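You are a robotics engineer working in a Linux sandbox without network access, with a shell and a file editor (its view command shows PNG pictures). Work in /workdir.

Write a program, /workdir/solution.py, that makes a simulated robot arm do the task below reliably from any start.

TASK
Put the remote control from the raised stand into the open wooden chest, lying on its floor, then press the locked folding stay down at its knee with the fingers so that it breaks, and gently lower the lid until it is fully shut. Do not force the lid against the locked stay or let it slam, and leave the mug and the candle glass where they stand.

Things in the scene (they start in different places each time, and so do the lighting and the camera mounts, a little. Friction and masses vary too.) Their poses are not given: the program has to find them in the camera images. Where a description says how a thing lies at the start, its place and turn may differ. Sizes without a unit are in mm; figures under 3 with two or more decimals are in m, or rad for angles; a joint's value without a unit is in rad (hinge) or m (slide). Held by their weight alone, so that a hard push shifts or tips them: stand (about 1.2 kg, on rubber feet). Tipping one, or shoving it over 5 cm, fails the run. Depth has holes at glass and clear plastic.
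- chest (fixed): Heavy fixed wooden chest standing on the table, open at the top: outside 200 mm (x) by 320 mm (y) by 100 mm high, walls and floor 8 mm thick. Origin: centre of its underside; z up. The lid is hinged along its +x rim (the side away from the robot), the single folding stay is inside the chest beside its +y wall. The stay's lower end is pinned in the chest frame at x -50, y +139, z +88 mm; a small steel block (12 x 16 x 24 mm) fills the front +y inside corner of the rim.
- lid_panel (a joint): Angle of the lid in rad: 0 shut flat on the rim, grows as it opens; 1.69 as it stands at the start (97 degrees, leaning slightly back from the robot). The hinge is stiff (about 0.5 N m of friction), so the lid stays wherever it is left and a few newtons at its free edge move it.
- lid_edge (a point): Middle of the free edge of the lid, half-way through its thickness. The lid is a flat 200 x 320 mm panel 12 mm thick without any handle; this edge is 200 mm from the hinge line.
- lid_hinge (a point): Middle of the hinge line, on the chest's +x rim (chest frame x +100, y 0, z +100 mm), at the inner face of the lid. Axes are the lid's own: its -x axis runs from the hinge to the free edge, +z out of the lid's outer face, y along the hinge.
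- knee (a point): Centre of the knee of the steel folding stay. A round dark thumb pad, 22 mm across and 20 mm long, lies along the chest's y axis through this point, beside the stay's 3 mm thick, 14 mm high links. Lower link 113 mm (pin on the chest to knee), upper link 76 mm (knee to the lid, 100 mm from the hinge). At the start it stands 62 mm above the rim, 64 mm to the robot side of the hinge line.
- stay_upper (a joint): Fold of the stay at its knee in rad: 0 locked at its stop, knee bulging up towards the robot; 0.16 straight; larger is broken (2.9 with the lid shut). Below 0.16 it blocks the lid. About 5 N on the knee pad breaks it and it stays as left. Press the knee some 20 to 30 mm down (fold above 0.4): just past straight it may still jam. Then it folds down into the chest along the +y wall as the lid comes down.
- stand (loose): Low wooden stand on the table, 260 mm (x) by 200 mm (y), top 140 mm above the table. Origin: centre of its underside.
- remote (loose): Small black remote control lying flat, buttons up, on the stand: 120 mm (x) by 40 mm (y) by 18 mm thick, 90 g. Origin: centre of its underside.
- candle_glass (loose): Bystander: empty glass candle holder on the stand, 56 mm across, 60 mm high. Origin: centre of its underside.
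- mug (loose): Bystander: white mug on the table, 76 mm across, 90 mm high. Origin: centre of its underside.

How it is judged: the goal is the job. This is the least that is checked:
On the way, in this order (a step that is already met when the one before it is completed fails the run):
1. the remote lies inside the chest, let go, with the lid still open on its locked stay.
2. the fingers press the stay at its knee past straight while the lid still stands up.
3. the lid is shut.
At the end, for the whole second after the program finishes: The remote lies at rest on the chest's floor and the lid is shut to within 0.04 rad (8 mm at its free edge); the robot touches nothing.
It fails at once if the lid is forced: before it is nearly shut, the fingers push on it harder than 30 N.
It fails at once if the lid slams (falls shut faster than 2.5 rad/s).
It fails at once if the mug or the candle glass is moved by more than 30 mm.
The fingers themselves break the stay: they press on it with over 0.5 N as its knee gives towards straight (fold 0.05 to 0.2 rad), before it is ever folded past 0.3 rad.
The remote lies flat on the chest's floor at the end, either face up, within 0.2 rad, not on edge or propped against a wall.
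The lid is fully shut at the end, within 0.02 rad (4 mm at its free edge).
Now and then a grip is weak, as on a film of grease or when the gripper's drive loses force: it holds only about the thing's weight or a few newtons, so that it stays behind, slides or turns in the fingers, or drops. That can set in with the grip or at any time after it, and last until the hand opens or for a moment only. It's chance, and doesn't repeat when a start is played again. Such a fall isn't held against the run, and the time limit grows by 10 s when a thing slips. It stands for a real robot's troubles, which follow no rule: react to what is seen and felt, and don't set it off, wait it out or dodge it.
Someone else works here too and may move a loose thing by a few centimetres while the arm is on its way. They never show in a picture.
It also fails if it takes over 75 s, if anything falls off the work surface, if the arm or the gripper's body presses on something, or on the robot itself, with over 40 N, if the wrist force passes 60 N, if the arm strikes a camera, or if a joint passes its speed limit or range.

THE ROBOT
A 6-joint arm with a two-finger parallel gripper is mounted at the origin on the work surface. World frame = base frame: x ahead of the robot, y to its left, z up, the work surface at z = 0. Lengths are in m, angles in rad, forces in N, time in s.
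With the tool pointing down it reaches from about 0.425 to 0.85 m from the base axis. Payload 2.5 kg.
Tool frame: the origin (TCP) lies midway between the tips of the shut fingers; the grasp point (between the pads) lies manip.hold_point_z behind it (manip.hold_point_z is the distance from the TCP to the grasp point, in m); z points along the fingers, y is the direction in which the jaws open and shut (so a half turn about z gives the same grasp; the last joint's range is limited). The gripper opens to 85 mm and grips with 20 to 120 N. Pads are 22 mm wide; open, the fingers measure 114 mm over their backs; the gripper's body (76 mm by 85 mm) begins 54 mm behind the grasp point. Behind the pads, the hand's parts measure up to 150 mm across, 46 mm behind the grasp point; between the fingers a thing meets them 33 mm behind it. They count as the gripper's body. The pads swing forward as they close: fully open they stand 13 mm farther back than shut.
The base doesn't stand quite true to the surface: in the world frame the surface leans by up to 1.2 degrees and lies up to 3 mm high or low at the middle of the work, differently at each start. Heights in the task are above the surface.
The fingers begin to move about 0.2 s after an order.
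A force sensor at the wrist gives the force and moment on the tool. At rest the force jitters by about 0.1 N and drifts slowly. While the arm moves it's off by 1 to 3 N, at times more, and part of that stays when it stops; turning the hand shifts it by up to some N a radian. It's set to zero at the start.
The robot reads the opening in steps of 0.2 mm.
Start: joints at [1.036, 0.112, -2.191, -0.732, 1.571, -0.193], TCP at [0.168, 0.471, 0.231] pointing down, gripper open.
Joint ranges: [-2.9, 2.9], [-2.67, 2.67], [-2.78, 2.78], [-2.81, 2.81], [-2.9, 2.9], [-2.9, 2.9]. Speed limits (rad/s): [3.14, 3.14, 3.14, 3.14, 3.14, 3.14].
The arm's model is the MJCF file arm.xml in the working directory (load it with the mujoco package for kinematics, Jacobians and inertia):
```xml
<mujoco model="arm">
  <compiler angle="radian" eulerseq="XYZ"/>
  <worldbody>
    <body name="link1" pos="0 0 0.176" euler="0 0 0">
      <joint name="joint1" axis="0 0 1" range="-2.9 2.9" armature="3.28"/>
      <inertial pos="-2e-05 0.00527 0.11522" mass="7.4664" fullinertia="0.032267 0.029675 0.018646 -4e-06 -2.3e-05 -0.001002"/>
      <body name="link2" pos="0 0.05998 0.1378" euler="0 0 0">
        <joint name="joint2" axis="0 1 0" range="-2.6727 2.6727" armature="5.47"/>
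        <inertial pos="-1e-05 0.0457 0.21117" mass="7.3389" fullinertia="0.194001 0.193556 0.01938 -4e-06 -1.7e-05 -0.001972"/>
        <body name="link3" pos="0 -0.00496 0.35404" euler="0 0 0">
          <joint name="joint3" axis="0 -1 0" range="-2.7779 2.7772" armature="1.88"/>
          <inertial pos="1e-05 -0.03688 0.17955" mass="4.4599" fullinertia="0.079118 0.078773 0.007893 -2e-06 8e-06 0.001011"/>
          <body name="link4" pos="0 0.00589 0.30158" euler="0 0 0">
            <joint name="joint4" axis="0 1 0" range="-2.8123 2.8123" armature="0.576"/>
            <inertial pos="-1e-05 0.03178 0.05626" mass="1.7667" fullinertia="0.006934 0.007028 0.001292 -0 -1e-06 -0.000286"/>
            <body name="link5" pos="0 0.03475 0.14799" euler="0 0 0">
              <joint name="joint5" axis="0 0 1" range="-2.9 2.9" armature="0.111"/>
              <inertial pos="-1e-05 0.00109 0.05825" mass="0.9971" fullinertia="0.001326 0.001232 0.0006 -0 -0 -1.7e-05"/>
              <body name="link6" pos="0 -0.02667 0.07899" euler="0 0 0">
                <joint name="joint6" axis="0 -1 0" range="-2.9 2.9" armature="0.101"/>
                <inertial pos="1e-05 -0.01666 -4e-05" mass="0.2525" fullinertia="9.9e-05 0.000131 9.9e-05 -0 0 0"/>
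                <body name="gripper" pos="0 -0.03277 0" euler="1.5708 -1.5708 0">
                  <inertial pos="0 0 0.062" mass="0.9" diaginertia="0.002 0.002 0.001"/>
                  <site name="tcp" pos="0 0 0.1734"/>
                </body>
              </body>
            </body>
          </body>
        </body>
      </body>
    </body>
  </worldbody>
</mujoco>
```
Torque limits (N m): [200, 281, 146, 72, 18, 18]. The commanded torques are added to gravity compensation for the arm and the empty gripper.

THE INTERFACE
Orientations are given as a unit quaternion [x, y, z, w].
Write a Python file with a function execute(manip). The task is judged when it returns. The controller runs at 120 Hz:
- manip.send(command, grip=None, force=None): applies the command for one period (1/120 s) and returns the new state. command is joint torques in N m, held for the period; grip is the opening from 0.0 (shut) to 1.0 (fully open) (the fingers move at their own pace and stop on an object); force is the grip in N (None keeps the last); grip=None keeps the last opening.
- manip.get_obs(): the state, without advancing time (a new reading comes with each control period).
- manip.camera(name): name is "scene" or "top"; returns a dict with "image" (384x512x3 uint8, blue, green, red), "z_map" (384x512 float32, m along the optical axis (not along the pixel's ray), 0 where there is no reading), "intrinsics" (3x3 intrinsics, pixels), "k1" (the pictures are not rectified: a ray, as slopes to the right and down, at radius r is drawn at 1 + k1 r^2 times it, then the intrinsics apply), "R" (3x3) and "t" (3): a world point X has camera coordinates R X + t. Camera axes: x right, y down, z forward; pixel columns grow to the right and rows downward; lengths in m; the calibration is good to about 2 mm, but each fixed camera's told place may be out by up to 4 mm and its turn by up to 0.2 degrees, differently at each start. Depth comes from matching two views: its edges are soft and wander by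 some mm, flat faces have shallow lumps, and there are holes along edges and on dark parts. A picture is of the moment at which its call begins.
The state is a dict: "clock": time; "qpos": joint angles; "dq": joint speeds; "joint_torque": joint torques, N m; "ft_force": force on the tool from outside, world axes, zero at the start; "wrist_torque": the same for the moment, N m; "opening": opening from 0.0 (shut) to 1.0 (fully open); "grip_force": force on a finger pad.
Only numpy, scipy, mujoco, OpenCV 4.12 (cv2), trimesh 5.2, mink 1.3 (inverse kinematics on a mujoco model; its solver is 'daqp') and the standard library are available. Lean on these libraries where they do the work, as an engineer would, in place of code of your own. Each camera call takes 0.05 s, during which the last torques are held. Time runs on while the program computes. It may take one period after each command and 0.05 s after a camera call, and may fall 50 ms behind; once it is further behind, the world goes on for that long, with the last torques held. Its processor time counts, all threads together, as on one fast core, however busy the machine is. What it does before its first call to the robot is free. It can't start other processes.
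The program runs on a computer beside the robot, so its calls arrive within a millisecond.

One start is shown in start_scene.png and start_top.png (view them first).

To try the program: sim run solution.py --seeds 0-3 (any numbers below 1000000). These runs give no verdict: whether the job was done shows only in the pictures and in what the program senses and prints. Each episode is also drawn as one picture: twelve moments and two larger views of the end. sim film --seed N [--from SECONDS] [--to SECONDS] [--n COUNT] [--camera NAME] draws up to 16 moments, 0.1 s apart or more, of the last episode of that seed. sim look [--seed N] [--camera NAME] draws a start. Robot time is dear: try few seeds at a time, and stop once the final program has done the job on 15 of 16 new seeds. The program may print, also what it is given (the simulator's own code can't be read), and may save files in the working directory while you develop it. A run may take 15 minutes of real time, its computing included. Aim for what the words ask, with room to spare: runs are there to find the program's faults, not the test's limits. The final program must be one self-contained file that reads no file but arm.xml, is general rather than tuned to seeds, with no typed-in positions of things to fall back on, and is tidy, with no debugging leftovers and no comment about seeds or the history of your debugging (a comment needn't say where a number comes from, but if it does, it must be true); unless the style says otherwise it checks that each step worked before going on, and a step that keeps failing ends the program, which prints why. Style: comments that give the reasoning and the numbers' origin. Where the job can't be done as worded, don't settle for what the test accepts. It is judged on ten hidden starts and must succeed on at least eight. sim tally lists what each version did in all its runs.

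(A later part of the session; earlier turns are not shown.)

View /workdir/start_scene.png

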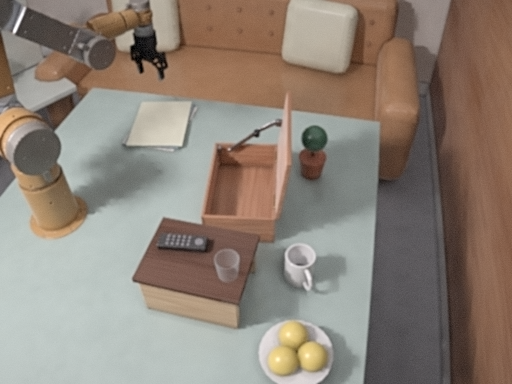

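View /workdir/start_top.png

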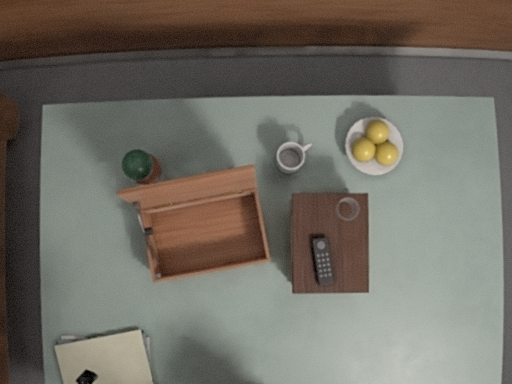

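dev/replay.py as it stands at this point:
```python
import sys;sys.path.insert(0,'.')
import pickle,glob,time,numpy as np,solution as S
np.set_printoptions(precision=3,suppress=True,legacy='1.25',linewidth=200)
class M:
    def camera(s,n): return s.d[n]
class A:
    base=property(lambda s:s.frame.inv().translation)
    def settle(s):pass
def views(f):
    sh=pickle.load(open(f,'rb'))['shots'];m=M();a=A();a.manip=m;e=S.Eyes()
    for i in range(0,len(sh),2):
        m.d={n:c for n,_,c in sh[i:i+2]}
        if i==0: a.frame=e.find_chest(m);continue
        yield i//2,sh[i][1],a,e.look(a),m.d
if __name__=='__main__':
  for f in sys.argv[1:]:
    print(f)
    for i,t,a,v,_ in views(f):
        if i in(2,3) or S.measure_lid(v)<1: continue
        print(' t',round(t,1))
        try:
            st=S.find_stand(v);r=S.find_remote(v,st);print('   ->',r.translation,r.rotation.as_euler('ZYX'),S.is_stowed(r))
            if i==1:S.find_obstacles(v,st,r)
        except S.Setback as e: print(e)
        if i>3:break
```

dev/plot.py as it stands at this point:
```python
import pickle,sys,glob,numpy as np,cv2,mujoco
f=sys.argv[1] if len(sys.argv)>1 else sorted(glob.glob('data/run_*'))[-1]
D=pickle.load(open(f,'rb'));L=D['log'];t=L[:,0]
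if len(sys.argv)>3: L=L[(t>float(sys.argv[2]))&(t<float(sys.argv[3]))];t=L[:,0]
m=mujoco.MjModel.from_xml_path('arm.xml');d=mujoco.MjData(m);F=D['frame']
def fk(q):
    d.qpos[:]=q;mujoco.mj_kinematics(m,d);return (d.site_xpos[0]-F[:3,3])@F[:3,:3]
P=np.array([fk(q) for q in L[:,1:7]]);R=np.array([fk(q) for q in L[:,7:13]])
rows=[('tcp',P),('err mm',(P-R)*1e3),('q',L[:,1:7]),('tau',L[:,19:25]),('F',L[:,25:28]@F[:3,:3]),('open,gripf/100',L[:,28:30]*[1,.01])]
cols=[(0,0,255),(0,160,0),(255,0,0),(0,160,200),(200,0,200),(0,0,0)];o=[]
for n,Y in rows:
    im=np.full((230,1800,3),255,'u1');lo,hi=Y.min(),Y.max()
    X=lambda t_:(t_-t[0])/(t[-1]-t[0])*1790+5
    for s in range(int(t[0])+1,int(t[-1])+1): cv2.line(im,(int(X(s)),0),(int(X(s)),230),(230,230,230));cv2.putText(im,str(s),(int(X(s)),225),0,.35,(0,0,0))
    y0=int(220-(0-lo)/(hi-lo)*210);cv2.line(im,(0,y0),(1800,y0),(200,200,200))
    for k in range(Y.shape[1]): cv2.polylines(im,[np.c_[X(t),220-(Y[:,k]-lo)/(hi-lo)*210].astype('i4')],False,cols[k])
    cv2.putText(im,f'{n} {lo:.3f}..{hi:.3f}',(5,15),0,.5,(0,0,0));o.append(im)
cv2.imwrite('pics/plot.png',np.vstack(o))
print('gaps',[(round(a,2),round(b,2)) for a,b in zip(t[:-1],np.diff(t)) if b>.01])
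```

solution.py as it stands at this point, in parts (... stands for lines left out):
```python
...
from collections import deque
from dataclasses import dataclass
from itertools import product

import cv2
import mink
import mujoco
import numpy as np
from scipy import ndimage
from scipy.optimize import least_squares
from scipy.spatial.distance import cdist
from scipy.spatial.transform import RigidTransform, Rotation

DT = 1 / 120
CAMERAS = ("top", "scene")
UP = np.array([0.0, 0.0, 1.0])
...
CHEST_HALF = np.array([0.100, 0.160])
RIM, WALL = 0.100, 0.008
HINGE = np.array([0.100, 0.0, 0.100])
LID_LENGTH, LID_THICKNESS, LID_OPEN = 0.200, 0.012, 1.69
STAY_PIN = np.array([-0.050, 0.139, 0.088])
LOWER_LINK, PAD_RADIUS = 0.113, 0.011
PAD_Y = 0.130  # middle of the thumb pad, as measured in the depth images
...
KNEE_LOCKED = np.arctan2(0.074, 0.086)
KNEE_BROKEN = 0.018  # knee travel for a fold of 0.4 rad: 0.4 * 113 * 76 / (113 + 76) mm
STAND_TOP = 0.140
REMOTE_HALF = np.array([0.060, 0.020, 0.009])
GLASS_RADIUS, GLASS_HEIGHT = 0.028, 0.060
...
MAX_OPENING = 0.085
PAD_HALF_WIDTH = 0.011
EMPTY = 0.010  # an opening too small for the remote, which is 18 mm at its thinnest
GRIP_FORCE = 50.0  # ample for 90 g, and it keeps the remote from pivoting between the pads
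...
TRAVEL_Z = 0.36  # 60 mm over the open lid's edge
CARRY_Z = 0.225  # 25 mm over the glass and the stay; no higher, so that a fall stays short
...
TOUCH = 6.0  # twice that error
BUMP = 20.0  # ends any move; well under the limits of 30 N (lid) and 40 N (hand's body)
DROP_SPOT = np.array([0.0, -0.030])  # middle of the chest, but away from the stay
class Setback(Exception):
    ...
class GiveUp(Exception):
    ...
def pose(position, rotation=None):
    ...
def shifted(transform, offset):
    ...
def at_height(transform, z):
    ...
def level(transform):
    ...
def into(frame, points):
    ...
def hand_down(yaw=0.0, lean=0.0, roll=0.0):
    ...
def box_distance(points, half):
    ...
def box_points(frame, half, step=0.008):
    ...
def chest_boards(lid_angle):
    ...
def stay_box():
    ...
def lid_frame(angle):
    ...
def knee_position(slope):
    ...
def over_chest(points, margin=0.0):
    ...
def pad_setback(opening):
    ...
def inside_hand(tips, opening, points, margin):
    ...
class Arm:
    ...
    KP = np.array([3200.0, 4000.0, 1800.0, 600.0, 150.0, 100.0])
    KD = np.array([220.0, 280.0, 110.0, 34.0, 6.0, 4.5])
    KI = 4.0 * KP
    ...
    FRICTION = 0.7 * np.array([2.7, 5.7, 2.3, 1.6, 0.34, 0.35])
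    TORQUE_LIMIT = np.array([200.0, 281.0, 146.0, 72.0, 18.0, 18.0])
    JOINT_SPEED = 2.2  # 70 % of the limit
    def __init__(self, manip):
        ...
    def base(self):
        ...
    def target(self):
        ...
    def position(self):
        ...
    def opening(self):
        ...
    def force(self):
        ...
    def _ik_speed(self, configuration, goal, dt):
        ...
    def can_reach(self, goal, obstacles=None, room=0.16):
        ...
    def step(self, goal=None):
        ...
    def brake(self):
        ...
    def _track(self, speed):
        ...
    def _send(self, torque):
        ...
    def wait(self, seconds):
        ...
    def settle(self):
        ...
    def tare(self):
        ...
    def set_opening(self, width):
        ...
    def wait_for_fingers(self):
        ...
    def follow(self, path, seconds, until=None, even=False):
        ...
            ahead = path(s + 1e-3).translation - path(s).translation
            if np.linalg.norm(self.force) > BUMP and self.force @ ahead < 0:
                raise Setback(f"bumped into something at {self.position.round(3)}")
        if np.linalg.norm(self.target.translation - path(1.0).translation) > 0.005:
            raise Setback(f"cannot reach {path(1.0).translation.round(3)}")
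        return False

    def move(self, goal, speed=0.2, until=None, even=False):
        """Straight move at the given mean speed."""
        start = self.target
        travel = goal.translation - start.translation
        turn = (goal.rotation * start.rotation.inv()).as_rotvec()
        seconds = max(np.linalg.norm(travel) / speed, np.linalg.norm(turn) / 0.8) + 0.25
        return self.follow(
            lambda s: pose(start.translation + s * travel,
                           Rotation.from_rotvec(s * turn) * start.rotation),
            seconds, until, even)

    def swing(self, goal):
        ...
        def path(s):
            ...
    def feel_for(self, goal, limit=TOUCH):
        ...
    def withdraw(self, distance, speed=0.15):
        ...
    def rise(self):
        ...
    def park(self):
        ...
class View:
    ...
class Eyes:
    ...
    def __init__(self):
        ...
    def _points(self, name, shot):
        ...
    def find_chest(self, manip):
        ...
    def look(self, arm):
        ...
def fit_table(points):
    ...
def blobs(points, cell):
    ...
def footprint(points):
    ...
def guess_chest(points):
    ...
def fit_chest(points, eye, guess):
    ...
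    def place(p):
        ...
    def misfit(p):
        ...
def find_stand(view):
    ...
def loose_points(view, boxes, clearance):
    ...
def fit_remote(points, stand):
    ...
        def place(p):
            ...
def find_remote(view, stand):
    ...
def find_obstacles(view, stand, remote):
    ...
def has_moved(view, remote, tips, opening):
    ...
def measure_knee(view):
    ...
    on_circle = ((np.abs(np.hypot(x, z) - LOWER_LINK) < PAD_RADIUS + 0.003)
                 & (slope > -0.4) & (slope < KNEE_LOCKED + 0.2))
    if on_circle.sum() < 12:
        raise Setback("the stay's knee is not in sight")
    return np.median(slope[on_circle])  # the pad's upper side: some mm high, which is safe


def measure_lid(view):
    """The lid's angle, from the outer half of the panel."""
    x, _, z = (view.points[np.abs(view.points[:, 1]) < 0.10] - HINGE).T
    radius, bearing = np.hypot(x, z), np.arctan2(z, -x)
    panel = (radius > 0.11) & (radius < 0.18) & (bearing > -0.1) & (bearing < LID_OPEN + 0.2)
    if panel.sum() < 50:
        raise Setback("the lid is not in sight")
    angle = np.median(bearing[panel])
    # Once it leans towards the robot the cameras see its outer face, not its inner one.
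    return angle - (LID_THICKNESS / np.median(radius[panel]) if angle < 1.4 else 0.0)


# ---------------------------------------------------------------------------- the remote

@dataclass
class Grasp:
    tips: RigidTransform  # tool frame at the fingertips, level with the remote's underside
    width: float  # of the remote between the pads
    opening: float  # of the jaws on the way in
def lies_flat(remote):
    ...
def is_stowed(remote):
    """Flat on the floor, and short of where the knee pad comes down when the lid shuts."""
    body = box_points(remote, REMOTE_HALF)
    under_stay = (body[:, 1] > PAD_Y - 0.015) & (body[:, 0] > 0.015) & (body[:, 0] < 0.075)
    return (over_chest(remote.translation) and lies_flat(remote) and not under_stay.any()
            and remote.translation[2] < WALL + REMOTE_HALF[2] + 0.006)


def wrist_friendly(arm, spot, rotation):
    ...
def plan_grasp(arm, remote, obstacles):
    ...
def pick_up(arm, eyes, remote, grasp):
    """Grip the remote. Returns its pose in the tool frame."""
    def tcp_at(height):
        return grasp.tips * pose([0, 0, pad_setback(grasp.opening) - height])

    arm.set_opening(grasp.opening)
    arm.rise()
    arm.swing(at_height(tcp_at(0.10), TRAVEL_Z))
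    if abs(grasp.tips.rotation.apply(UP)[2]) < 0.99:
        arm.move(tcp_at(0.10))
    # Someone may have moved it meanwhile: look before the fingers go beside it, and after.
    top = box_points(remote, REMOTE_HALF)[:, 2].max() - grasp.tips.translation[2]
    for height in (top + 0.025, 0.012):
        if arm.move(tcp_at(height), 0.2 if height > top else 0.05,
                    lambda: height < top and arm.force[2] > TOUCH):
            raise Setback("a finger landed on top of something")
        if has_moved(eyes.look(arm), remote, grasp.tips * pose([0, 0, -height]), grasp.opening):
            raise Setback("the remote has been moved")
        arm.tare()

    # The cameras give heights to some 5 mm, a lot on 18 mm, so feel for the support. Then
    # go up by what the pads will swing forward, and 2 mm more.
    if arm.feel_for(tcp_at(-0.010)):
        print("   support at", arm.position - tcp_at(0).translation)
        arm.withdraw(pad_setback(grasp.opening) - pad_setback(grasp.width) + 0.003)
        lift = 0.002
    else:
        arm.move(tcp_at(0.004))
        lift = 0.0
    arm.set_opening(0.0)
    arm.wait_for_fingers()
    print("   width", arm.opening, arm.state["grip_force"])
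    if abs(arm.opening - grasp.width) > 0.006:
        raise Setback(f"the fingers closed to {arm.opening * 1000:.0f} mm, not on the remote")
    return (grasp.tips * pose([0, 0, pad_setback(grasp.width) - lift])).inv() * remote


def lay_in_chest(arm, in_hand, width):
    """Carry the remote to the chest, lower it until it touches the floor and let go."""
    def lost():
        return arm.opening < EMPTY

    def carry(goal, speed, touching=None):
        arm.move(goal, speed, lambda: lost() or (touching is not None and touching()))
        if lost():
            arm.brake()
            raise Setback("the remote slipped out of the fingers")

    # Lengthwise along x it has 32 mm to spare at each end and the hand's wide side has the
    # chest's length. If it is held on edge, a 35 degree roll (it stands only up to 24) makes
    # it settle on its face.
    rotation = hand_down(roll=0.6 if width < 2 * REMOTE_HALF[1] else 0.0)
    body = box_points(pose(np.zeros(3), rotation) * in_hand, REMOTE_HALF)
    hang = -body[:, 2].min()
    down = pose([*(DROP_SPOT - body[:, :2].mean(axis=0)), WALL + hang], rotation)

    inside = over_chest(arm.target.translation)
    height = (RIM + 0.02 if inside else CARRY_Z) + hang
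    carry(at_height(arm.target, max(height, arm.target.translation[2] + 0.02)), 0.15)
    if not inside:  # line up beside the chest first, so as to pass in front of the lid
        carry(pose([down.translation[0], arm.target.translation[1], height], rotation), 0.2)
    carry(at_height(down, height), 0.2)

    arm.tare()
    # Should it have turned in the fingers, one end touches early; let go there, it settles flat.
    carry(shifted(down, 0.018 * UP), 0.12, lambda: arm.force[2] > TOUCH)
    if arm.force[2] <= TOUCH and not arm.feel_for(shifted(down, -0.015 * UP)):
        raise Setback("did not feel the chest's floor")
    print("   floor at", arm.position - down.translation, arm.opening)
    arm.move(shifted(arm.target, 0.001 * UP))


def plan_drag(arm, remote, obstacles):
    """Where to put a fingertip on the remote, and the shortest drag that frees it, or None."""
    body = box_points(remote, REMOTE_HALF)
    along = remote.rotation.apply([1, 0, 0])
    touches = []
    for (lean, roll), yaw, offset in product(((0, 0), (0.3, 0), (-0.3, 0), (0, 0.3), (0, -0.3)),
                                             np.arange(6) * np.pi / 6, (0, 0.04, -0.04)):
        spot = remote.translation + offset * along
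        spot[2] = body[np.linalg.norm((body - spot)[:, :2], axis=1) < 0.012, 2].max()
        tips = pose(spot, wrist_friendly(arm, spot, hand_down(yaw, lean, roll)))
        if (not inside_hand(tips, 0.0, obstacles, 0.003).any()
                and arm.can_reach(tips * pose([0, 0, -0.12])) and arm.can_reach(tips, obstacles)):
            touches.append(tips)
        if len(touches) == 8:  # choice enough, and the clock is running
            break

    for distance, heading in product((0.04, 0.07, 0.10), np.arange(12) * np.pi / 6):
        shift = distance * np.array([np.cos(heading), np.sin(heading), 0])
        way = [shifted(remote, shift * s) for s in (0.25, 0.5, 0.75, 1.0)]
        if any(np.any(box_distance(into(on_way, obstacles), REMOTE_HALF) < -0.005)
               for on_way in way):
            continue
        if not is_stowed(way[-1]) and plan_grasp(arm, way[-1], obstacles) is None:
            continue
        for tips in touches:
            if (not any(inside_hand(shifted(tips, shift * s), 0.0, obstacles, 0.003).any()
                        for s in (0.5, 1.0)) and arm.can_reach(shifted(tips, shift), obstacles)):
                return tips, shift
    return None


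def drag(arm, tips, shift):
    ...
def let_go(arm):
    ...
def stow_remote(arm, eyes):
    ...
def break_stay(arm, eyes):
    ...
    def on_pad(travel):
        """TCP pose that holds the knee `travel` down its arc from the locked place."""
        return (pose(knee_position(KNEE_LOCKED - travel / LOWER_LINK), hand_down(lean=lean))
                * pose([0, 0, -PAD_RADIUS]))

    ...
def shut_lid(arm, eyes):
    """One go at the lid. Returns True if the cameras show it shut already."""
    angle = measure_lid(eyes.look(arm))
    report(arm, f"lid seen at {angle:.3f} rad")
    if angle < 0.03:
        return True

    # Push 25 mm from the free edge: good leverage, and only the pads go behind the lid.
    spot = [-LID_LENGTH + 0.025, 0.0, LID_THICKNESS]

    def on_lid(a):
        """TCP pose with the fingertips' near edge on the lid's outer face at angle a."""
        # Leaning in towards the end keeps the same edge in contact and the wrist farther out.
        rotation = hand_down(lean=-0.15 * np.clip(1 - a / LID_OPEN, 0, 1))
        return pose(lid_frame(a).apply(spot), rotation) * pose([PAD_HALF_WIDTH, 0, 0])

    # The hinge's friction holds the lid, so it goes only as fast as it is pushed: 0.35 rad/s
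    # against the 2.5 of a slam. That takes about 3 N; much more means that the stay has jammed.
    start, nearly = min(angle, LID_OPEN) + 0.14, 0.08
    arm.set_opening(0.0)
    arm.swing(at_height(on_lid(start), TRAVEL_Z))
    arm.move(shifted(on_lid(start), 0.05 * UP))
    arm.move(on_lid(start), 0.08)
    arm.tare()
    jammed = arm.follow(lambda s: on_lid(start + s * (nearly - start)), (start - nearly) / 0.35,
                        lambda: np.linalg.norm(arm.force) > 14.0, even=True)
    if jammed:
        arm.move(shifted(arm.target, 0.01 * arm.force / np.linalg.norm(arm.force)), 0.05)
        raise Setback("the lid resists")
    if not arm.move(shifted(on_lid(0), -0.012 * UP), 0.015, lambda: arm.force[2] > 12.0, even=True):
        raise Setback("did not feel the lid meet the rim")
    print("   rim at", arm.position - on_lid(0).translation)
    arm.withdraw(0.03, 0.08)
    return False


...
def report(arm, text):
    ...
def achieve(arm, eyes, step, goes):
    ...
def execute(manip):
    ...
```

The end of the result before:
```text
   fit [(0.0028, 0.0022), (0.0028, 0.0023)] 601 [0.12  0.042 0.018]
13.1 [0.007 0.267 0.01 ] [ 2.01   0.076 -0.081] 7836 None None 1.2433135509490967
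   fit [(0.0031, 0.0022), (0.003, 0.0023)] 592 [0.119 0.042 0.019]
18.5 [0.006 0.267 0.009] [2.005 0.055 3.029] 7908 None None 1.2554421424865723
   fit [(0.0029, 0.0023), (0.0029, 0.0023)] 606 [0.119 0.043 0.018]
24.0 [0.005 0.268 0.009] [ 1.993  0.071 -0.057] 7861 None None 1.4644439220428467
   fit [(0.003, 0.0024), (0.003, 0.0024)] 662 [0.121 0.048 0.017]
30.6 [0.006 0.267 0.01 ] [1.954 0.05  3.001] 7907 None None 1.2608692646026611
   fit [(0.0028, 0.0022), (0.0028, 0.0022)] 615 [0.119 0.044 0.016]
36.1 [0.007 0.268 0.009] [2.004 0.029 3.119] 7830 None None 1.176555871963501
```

```bash
cd /workdir; sed -i 's/product((0.04, 0.07, 0.10), np/product((0.04, 0.08, 0.12, 0.18), np/' solution.py; cat > dev/plan2.py <<'E'
import sys;sys.path.insert(0,'.');sys.path.insert(0,'dev')
from replay import *
class Fake:
    def get_obs(s): return dict(qpos=np.array([-.59,-.5,-2.11,-.04,1.57,-.26]))
for i,t,a,v,_ in views(sys.argv[1]):
    if i<4: continue
    arm=S.Arm(Fake());arm.frame=a.frame
    st=S.find_stand(v);r=S.find_remote(v,st);ob=S.find_obstacles(v,st,r)
    print(st[0].translation,st[0].rotation.as_euler('ZYX'),st[1],S.box_distance(S.into(r,ob),S.REMOTE_HALF).min())
    for d in(.04,.08,.12,.18):
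        o=[]
        for h in np.arange(12)*np.pi/6:
            sh=d*np.array([np.cos(h),np.sin(h),0])
            o.append('X' if any(np.any(S.box_distance(S.into(S.shifted(r,sh*s),ob),S.REMOTE_HALF)<-.005) for s in(.25,.5,.75,1)) else 'G' if S.plan_grasp(arm,S.shifted(r,sh),ob) else '-')
        print(d,o)
    d=S.plan_drag(arm,r,ob);print(d and (d[0].translation,d[0].rotation.as_euler('ZYX'),d[1]))
    break
E
OMP_NUM_THREADS=1 python dev/plan2.py data/run_1799216965896.pkl
```

```text
   fit [(0.0028, 0.0022), (0.0028, 0.0023)] 601 [0.12  0.042 0.018]
[0.173 0.326 0.07 ] [2.977 0.    0.   ] [0.129 0.103 0.07 ] -0.006298904623612761
0.04 ['X', 'X', 'X', 'X', 'X', '-', '-', '-', '-', 'X', 'X', 'X']
0.08 ['X', 'X', 'X', 'X', 'X', '-', '-', '-', 'X', 'X', 'X', 'X']
0.12 ['X', 'X', 'X', 'X', '-', '-', '-', 'X', 'X', 'X', 'X', 'X']
0.18 ['X', 'X', 'X', 'X', '-', '-', '-', 'X', 'X', 'X', 'X', 'X']
None
```

```bash
cd /workdir; python - <<'E'
s=open('solution.py').read()
def rep(a,b):
    global s
    assert s.count(a)==1,(s.count(a),a)
    s=s.replace(a,b)
rep("(0.04, 0.08, 0.12, 0.18)","(0.04, 0.08, 0.12)")
a=s.index("    def move(self");b=s.index("    def swing")
s=s[:a]+'''    def move(self, goal, speed=0.2, until=None, even=False, via=None):
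        """Move at the given mean speed: straight, or on a smooth curve through the point `via`."""
        start = self.target
        points = [start.translation, *([] if via is None else [via]), goal.translation]
        lengths = np.r_[0, np.cumsum(np.linalg.norm(np.diff(points, axis=0), axis=1) + 1e-4)]
        curve = PchipInterpolator(lengths / lengths[-1], points)  # never overshoots its points
        turn = (goal.rotation * start.rotation.inv()).as_rotvec()
        seconds = max(lengths[-1] / speed, np.linalg.norm(turn) / 0.8) + 0.25
        return self.follow(lambda s: pose(curve(s), Rotation.from_rotvec(s * turn) * start.rotation),
                           seconds, until, even)

'''+s[b:]
rep("from scipy.optimize","from scipy.interpolate import PchipInterpolator\nfrom scipy.optimize")
rep("""    def carry(goal, speed, touching=None):
        arm.move(goal, speed, lambda: lost() or (touching is not None and touching()))
""","""    def carry(goal, speed, touching=lambda: False, via=None):
        arm.move(goal, speed, lambda: lost() or touching(), via=via)
""")
rep("""    if not inside:  # line up beside the chest first, so as to pass in front of the lid
        carry(pose([down.translation[0], arm.target.translation[1], height], rotation), 0.2)
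    carry(at_height(down, height), 0.2)
""","""    # Hand and remote reach 80 mm out from the TCP and the lid is at x = 120 mm at this height,
    # so x must be down to 20 mm by the time the chest's side is 90 mm away.
    x, y, _ = arm.target.translation
    side = CHEST_HALF[1] + 0.09
    gate = [0.02, np.clip(y, -side, side), height] if x > 0.02 and not inside else None
    carry(at_height(down, height), 0.22, via=gate)
""")
rep("""        if any(np.any(box_distance(into(on_way, obstacles), REMOTE_HALF) < -0.005)
               for on_way in way):
            continue""","""        if min(clearance(on_way) for on_way in way) < min(clearance(remote), 0) - 0.003:
            continue""")
rep("""    body = box_points(remote, REMOTE_HALF)
    along = remote.rotation""","""    def clearance(place):
        return box_distance(into(place, obstacles), REMOTE_HALF).min()

    body = box_points(remote, REMOTE_HALF)
    along = remote.rotation""")
open('solution.py','w').write(s)
E
cat solution.py dev/tail.py dev/drop.py > dev/t1.py; cp dev/t1.py dev/t2.py; echo "DROP_Y=0.17" >> dev/t1.py; echo "DROP_Y=0.33" >> dev/t2.py; sim run dev/t1.py --seeds 1-2;  sim run dev/t2.py --seeds 4
```

```text
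seed 1: ran (25.95 s, 0.32 s of it while the program computed)
  peaks (forces smoothed over 0.04 s; joint_speed as a share of its limit): {'wrist_N': 18.19, 'joint_speed': 0.5}
  printed:
      0.3 s  chest seen at [ 0.471 -0.162  0.001]
       fit [(np.float64(0.002), np.float64(0.0019)), (np.float64(0.002), np.float64(0.002))] 1180 [0.12130211 0.04889126 0.01399648]
      0.7 s  remote seen at [0.122 0.349 0.149]
        [ 2.81 -0.01  0.02]
       moved? 405 9
       moved? 286 2
       support at [ 9.67160039e-05 -3.37829033e-05  2.21157969e-03]
       width 0.038562529274004685 53.68970990180969
    DROP 9.8917 [0.0084126  0.16930005 0.22461039]
     10.7 s  the remote slipped out of the fingers
       fit [(np.float64(0.0023), np.float64(0.002)), (np.float64(0.0023), np.float64(0.002))] 1076 [0.11856617 0.04439437 0.01755925]
     13.0 s  remote seen at [ 0.004 -0.099  0.018]
        [3.06 0.03 0.07]
     13.4 s  knee seen -4 mm down
     20.9 s  knee seen 31 mm down
     21.2 s  the lid is not in sight
     22.1 s  the lid is not in sight
     22.9 s  the lid is not in sight
     23.8 s  the lid is not in sight
     24.4 s  giving up: shut_lid keeps failing: the lid is not in sight
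    data/run_1799217240071.pkl
seed 2: ran (37.75 s, 0.3 s of it while the program computed)
  peaks (forces smoothed over 0.04 s; joint_speed as a share of its limit): {'wrist_N': 15.77, 'joint_speed': 0.45}
  printed:
      0.3 s  chest seen at [0.531 0.173 0.005]
       fit [(np.float64(0.0021), np.float64(0.0019)), (np.float64(0.0021), np.float64(0.0019))] 1428 [0.11939048 0.04507542 0.01383182]
      0.7 s  remote seen at [ 0.088 -0.298  0.148]
        [-3.12 -0.01  0.01]
       moved? 429 2
       moved? 206 3
       support at [ 2.08426175e-04 -9.05470149e-05 -1.39685217e-03]
       width 0.038562529274004685 54.036269187927246
    DROP 10.7667 [ 0.0055805  -0.1674915   0.22487928]
     11.6 s  the remote slipped out of the fingers
       fit [(np.float64(0.0024), np.float64(0.0022)), (np.float64(0.0065), np.float64(0.0044))] 890 [0.11847856 0.04455466 0.01558832]
     13.8 s  remote seen at [-0.004 -0.018  0.017]
        [-3.08  0.    0.04]
     14.2 s  knee seen -3 mm down
     23.0 s  knee seen 21 mm down
     23.4 s  lid seen at 1.721 rad
       rim at [ 0.00085956  0.00011184 -0.00106601]
     36.1 s  lid seen at 0.004 rad
     36.1 s  done
    data/run_1799217274335.pkl
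seed 1 drawn, picture: /workdir/pics/film_16_1.png
seed 2 drawn, picture: /workdir/pics/film_16_2.png
2 run
seed 4: ran (21.41 s, 2.67 s of it while the program computed)
  peaks (forces smoothed over 0.04 s; joint_speed as a share of its limit): {'wrist_N': 9.13, 'joint_speed': 0.41}
  printed:
      0.3 s  chest seen at [0.55  0.187 0.005]
       fit [(np.float64(0.0018), np.float64(0.0018)), (np.float64(0.0018), np.float64(0.0018))] 1501 [0.11740696 0.04470179 0.01418781]
      0.7 s  remote seen at [ 0.043 -0.363  0.149]
        [-3.06  0.    0.02]
       moved? 593 4
       moved? 301 3
       support at [ 1.05732224e-04 -1.20687966e-04 -5.35405388e-05]
       width 0.038562529274004685 53.9202618598938
    DROP 10.3417 [ 0.03471281 -0.32895108  0.22497859]
     11.1 s  the remote slipped out of the fingers
       fit [(np.float64(0.0022), np.float64(0.0021)), (np.float64(0.0025), np.float64(0.0022))] 560 [0.11709296 0.04122848 0.01579304]
     13.4 s  remote seen at [ 0.01  -0.215  0.009]
        [-3.13  0.01  0.05]
     13.4 s  the remote lies where the fingers cannot get at it
       fit [(np.float64(0.0022), np.float64(0.0021)), (np.float64(0.0025), np.float64(0.0022))] 546 [0.11658864 0.04070361 0.01486721]
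     14.7 s  remote seen at [ 0.009 -0.215  0.009]
        [3.12 0.01 0.01]
     14.7 s  the remote lies where the fingers cannot get at it
       fit [(np.float64(0.0021), np.float64(0.0021)), (np.float64(0.0025), np.float64(0.0021))] 571 [0.11820078 0.04184489 0.01512009]
     16.0 s  remote seen at [ 0.011 -0.214  0.009]
        [ 3.12  0.01 -0.01]
     16.0 s  the remote lies where the fingers cannot get at it
       fit [(np.float64(0.0023), np.float64(0.0022)), (np.float64(0.0022), np.float64(0.0022))] 596 [0.11943428 0.04320912 0.01576617]
     17.4 s  remote seen at [ 0.01  -0.216  0.01 ]
        [3.14 0.01 3.12]
     17.4 s  the remote lies where the fingers cannot get at it
       fit [(np.float64(0.0022), np.float64(0.0022)), (np.float64(0.0024), np.float64(0.0022))] 581 [0.11886011 0.0414197  0.01703804]
     18.8 s  remote seen at [ 0.01  -0.215  0.009]
        [3.13 0.   0.01]
     18.8 s  the remote lies where the fingers cannot get at it
     19.9 s  giving up: stow_remote keeps failing: the remote lies where the fingers cannot get at it
    data/run_1799217351166.pkl
seed 4 drawn, picture: /workdir/pics/film_17_4.png
1 run
```

```bash
cd /workdir; python - <<'E'
s=open('solution.py').read()
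a=s.index("def measure_lid");b=s.index("# ---------------------------------------------------------------------------- the remote")
s=s[:a]+'''def measure_lid(view):
    """The lid's angle, from its outer half. Seen edge-on, only its free edge gives depth."""
    x, _, z = (view.points[np.abs(view.points[:, 1]) < CHEST_HALF[1] - 0.01] - HINGE).T
    radius, bearing = np.hypot(x, z), np.arctan2(z, -x)
    panel = ((radius > 0.12) & (radius < LID_LENGTH + 0.008)
             & (bearing > -0.02) & (bearing < LID_OPEN + 0.15))
    print("   lid points", panel.sum())
    if panel.sum() < 20:
        raise Setback("the lid is not in sight")
    # Taken for points of its outer face, as they are when it is low and precision matters.
    return np.median(bearing[panel] - LID_THICKNESS / radius[panel])


'''+s[b:]
open('solution.py','w').write(s)
E
cat > dev/lid.py <<'E'
import sys;sys.path.insert(0,'.');sys.path.insert(0,'dev')
from replay import *
for f in sorted(glob.glob('data/run_*')):
    print(f)
    V=list(views(f))
    for i,t,a,v,_ in V[:1]+V[-2:]: print(round(t,1),round(S.measure_lid(v),3),round((S.KNEE_LOCKED-S.measure_knee(v))*113) if S.measure_lid(v)>1 else '')
E
OMP_NUM_THREADS=1 python dev/lid.py | awk '/lid points/{p=$3;next}{print $0, p}'; python dev/plot.py data/run_1799217240071.pkl 13 24
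```

View /workdir/pics/film_16_1.png

View /workdir/pics/plot.png

```text
data/run_1799216357078.pkl 
0.7 1.637 -1 2219
29.7 1.618 22 2059
42.6 0.008  5116
data/run_1799216581942.pkl 5116
0.7 1.645 -3 1044
27.2 1.645 -2 1017
31.2 1.646 -2 998
data/run_1799216601468.pkl 998
0.8 1.626 -3 1891
28.2 1.582 25 1712
40.8 0.006  6327
data/run_1799216606010.pkl 6327
0.7 1.648 -4 2141
29.3 1.618 23 1706
42.2 0.004  4904
data/run_1799216636335.pkl 4904
0.7 1.639 -2 2134
39.8 1.609 23 1869
52.6 0.005  4870
data/run_1799216965896.pkl 4870
0.7 1.648 -3 991
30.6 1.651 5 1039
36.1 1.649 6 1084
data/run_1799217240071.pkl 1084
0.7 1.648 -3 991
22.9 1.559 30 933
23.8 1.559 32 896
data/run_1799217274335.pkl 896
0.7 1.643 -4 2174
23.4 1.62 21 1811
36.1 0.002  4910
data/run_1799217351166.pkl 4910
0.7 1.638 -3 2148
17.4 1.638 -4 2128
18.8 1.637 -4 2068
gaps [(np.float64(13.41), np.float64(0.11)), (np.float64(20.86), np.float64(0.11)), (np.float64(21.22), np.float64(0.11)), (np.float64(22.08), np.float64(0.11)), (np.float64(22.93), np.float64(0.11)), (np.float64(23.79), np.float64(0.11))]
```

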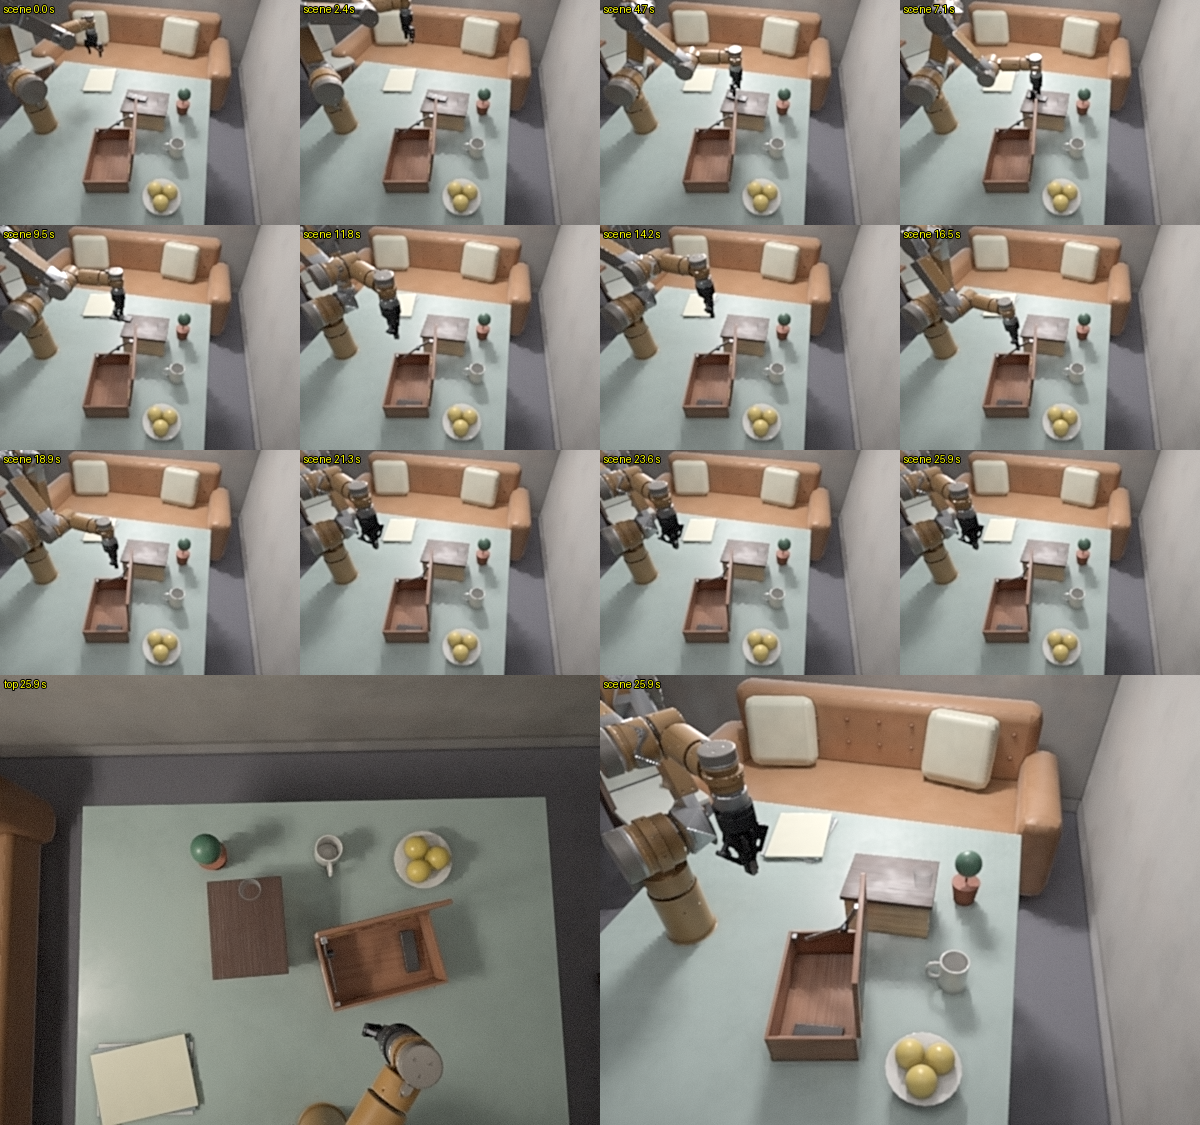

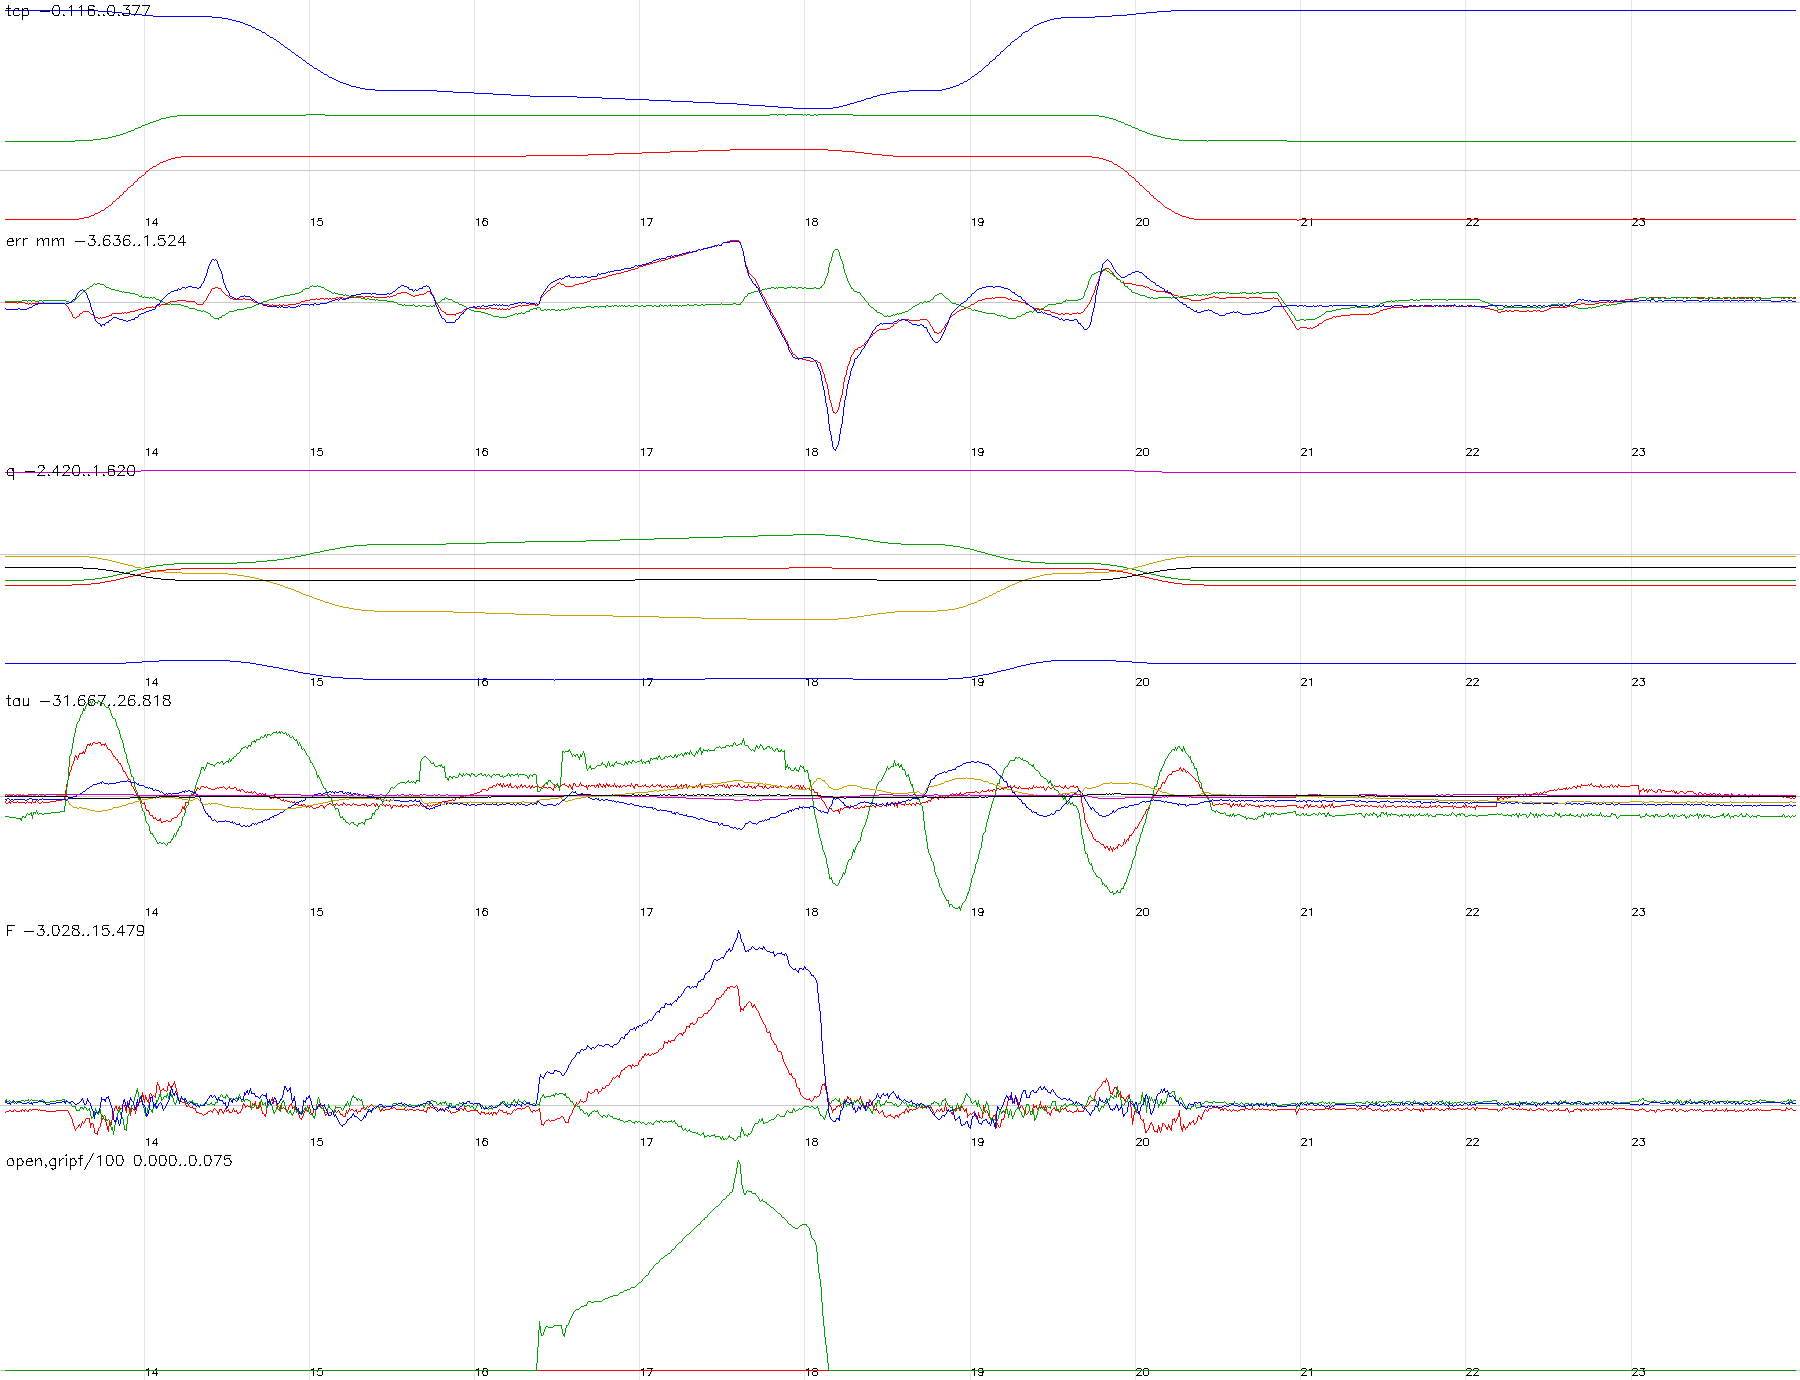

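```bash
cd /workdir; python - <<'E'
s=open('solution.py').read()
def rep(a,b):
    global s
    assert s.count(a)==1,(s.count(a),a)
    s=s.replace(a,b)
rep("""        return (pose(knee_position(KNEE_LOCKED - travel / LOWER_LINK), hand_down(lean=lean))
                * pose([0, 0, -PAD_RADIUS]))""","""        turn = travel / LOWER_LINK
        # The pad turns with the lower link. Keeping a little ahead of its surface makes the
        # fingertips' friction help the knee along instead of holding it back.
        return (pose(knee_position(KNEE_LOCKED - turn), hand_down(lean=lean))
                * pose([1.5 * PAD_RADIUS * turn, 0, -PAD_RADIUS]))""")
rep("start, nearly = min(angle, LID_OPEN) + 0.14, 0.08","start, nearly = angle + 0.17, 0.08")
rep("""    print("   lid points", panel.sum())
""","")
rep("""        raise Setback(f"the fingers closed to {arm.opening * 1000:.0f} mm, not on the remote")
""","""        raise Setback(f"the fingers closed to {arm.opening * 1000:.0f} mm, not on the remote")
    if arm.state["grip_force"] < GRIP_FORCE / 3:
        raise Setback("the grip is too weak to lift with")
""")
open('solution.py','w').write(s)
E
cat > dev/inj.py <<'E'

# development only
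_st={'n':0,'looks':0}
def HOOK(arm):
    if MODE=='stand' and _st['n']==0 and arm.state['grip_force']>20 and arm.position[2]>0.19:
        _st['n']=1; arm.grip=0.6; print('DROP',arm.state['clock'],arm.position)
    elif 0<_st['n']<25:
        _st['n']+=1
        if _st['n']==25: arm.grip=0.0
_is,_pg=is_stowed,plan_grasp
def is_stowed(r):
    if MODE=='drag': return _is(r) and r.translation[1]<-0.055
    if over_chest(r.translation) and _st['looks']==0: _st['looks']=1; return False
    return _is(r)
def plan_grasp(a,r,o):
    return None if MODE=='drag' and over_chest(r.translation) else _pg(a,r,o)
E
cat solution.py dev/tail.py dev/inj.py > dev/t1.py; cp dev/t1.py dev/t2.py; echo "MODE='drag'" >> dev/t1.py; echo "MODE='stand'" >> dev/t2.py; sim run dev/t1.py --seeds 1 | grep -v fit;  sim run dev/t2.py --seeds 5 | grep -v fit
```

```text
seed 1: ran (48.33 s, 0.61 s of it while the program computed)
  peaks (forces smoothed over 0.04 s; joint_speed as a share of its limit): {'wrist_N': 19.44, 'joint_speed': 0.53}
  printed:
      0.3 s  chest seen at [ 0.471 -0.162  0.001]
      0.7 s  remote seen at [0.122 0.35  0.149]
        [ 2.81 -0.    0.01]
       moved? 385 8
       moved? 264 4
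       support at [ 1.23273239e-04 -2.96359040e-05  2.49648584e-03]
       width 0.038562529274004685 53.70511829853058
       floor at [ 0.00020972 -0.00023027  0.00331413] 0.038562529274004685
     17.9 s  remote seen at [ 0.001 -0.025  0.016]
        [ 3.11  0.02 -3.14]
     17.9 s  no room for the jaws, dragging it clear
     27.2 s  remote seen at [-0.015 -0.058  0.016]
        [ 3.14  0.01 -3.13]
     27.7 s  knee seen -2 mm down
     32.1 s  bumped into something at [0.051 0.13  0.149]
     34.5 s  knee seen 28 mm down
     34.8 s  lid seen at 1.574 rad
       rim at [ 0.00109497 -0.00013539  0.00457056]
     46.7 s  lid seen at 0.006 rad
     46.7 s  done
    data/run_1799217602116.pkl
seed 1 drawn, picture: /workdir/pics/film_18_1.png
1 run
seed 5: ran (64.28 s, 0.46 s of it while the program computed)
  peaks (forces smoothed over 0.04 s; joint_speed as a share of its limit): {'wrist_N': 15.32, 'joint_speed': 0.63}
  printed:
      0.3 s  chest seen at [ 0.494 -0.212 -0.006]
      0.7 s  remote seen at [-0.039  0.374  0.149]
        [ 3.08 -0.    0.03]
       moved? 371 3
       moved? 210 5
       support at [5.18050622e-05 6.15636491e-05 1.85608238e-03]
       width 0.038562529274004685 53.69106352329254
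    DROP 8.475 [-0.03835936  0.37403203  0.19128353]
      9.3 s  the remote slipped out of the fingers
     11.8 s  remote seen at [-0.041  0.376  0.149]
        [3.1  0.   0.06]
       moved? 363 3
       moved? 212 4
       support at [6.67832524e-05 9.36582128e-05 1.89753062e-03]
       width 0.038562529274004685 53.67661893367767
       floor at [ 0.00020322 -0.00015465  0.00074402] 0.038562529274004685
     27.9 s  remote seen at [-0.001 -0.029  0.017]
        [3.14 0.01 0.02]
       moved? 338 3
       moved? 107 3
       support at [1.65531227e-04 3.97829866e-05 1.51660182e-03]
       width 0.038562529274004685 54.24859821796417
       floor at [ 0.00016816 -0.00025119  0.00133609] 0.038562529274004685
     41.9 s  remote seen at [ 0.    -0.029  0.017]
        [3.12 0.   0.03]
     42.4 s  knee seen -2 mm down
     50.3 s  knee seen 25 mm down
     50.7 s  lid seen at 1.604 rad
       rim at [ 0.00102832 -0.00017998  0.00298691]
     62.6 s  lid seen at 0.006 rad
     62.6 s  done
    data/run_1799217779991.pkl
seed 5 drawn, picture: /workdir/pics/film_19_5.png
1 run
```

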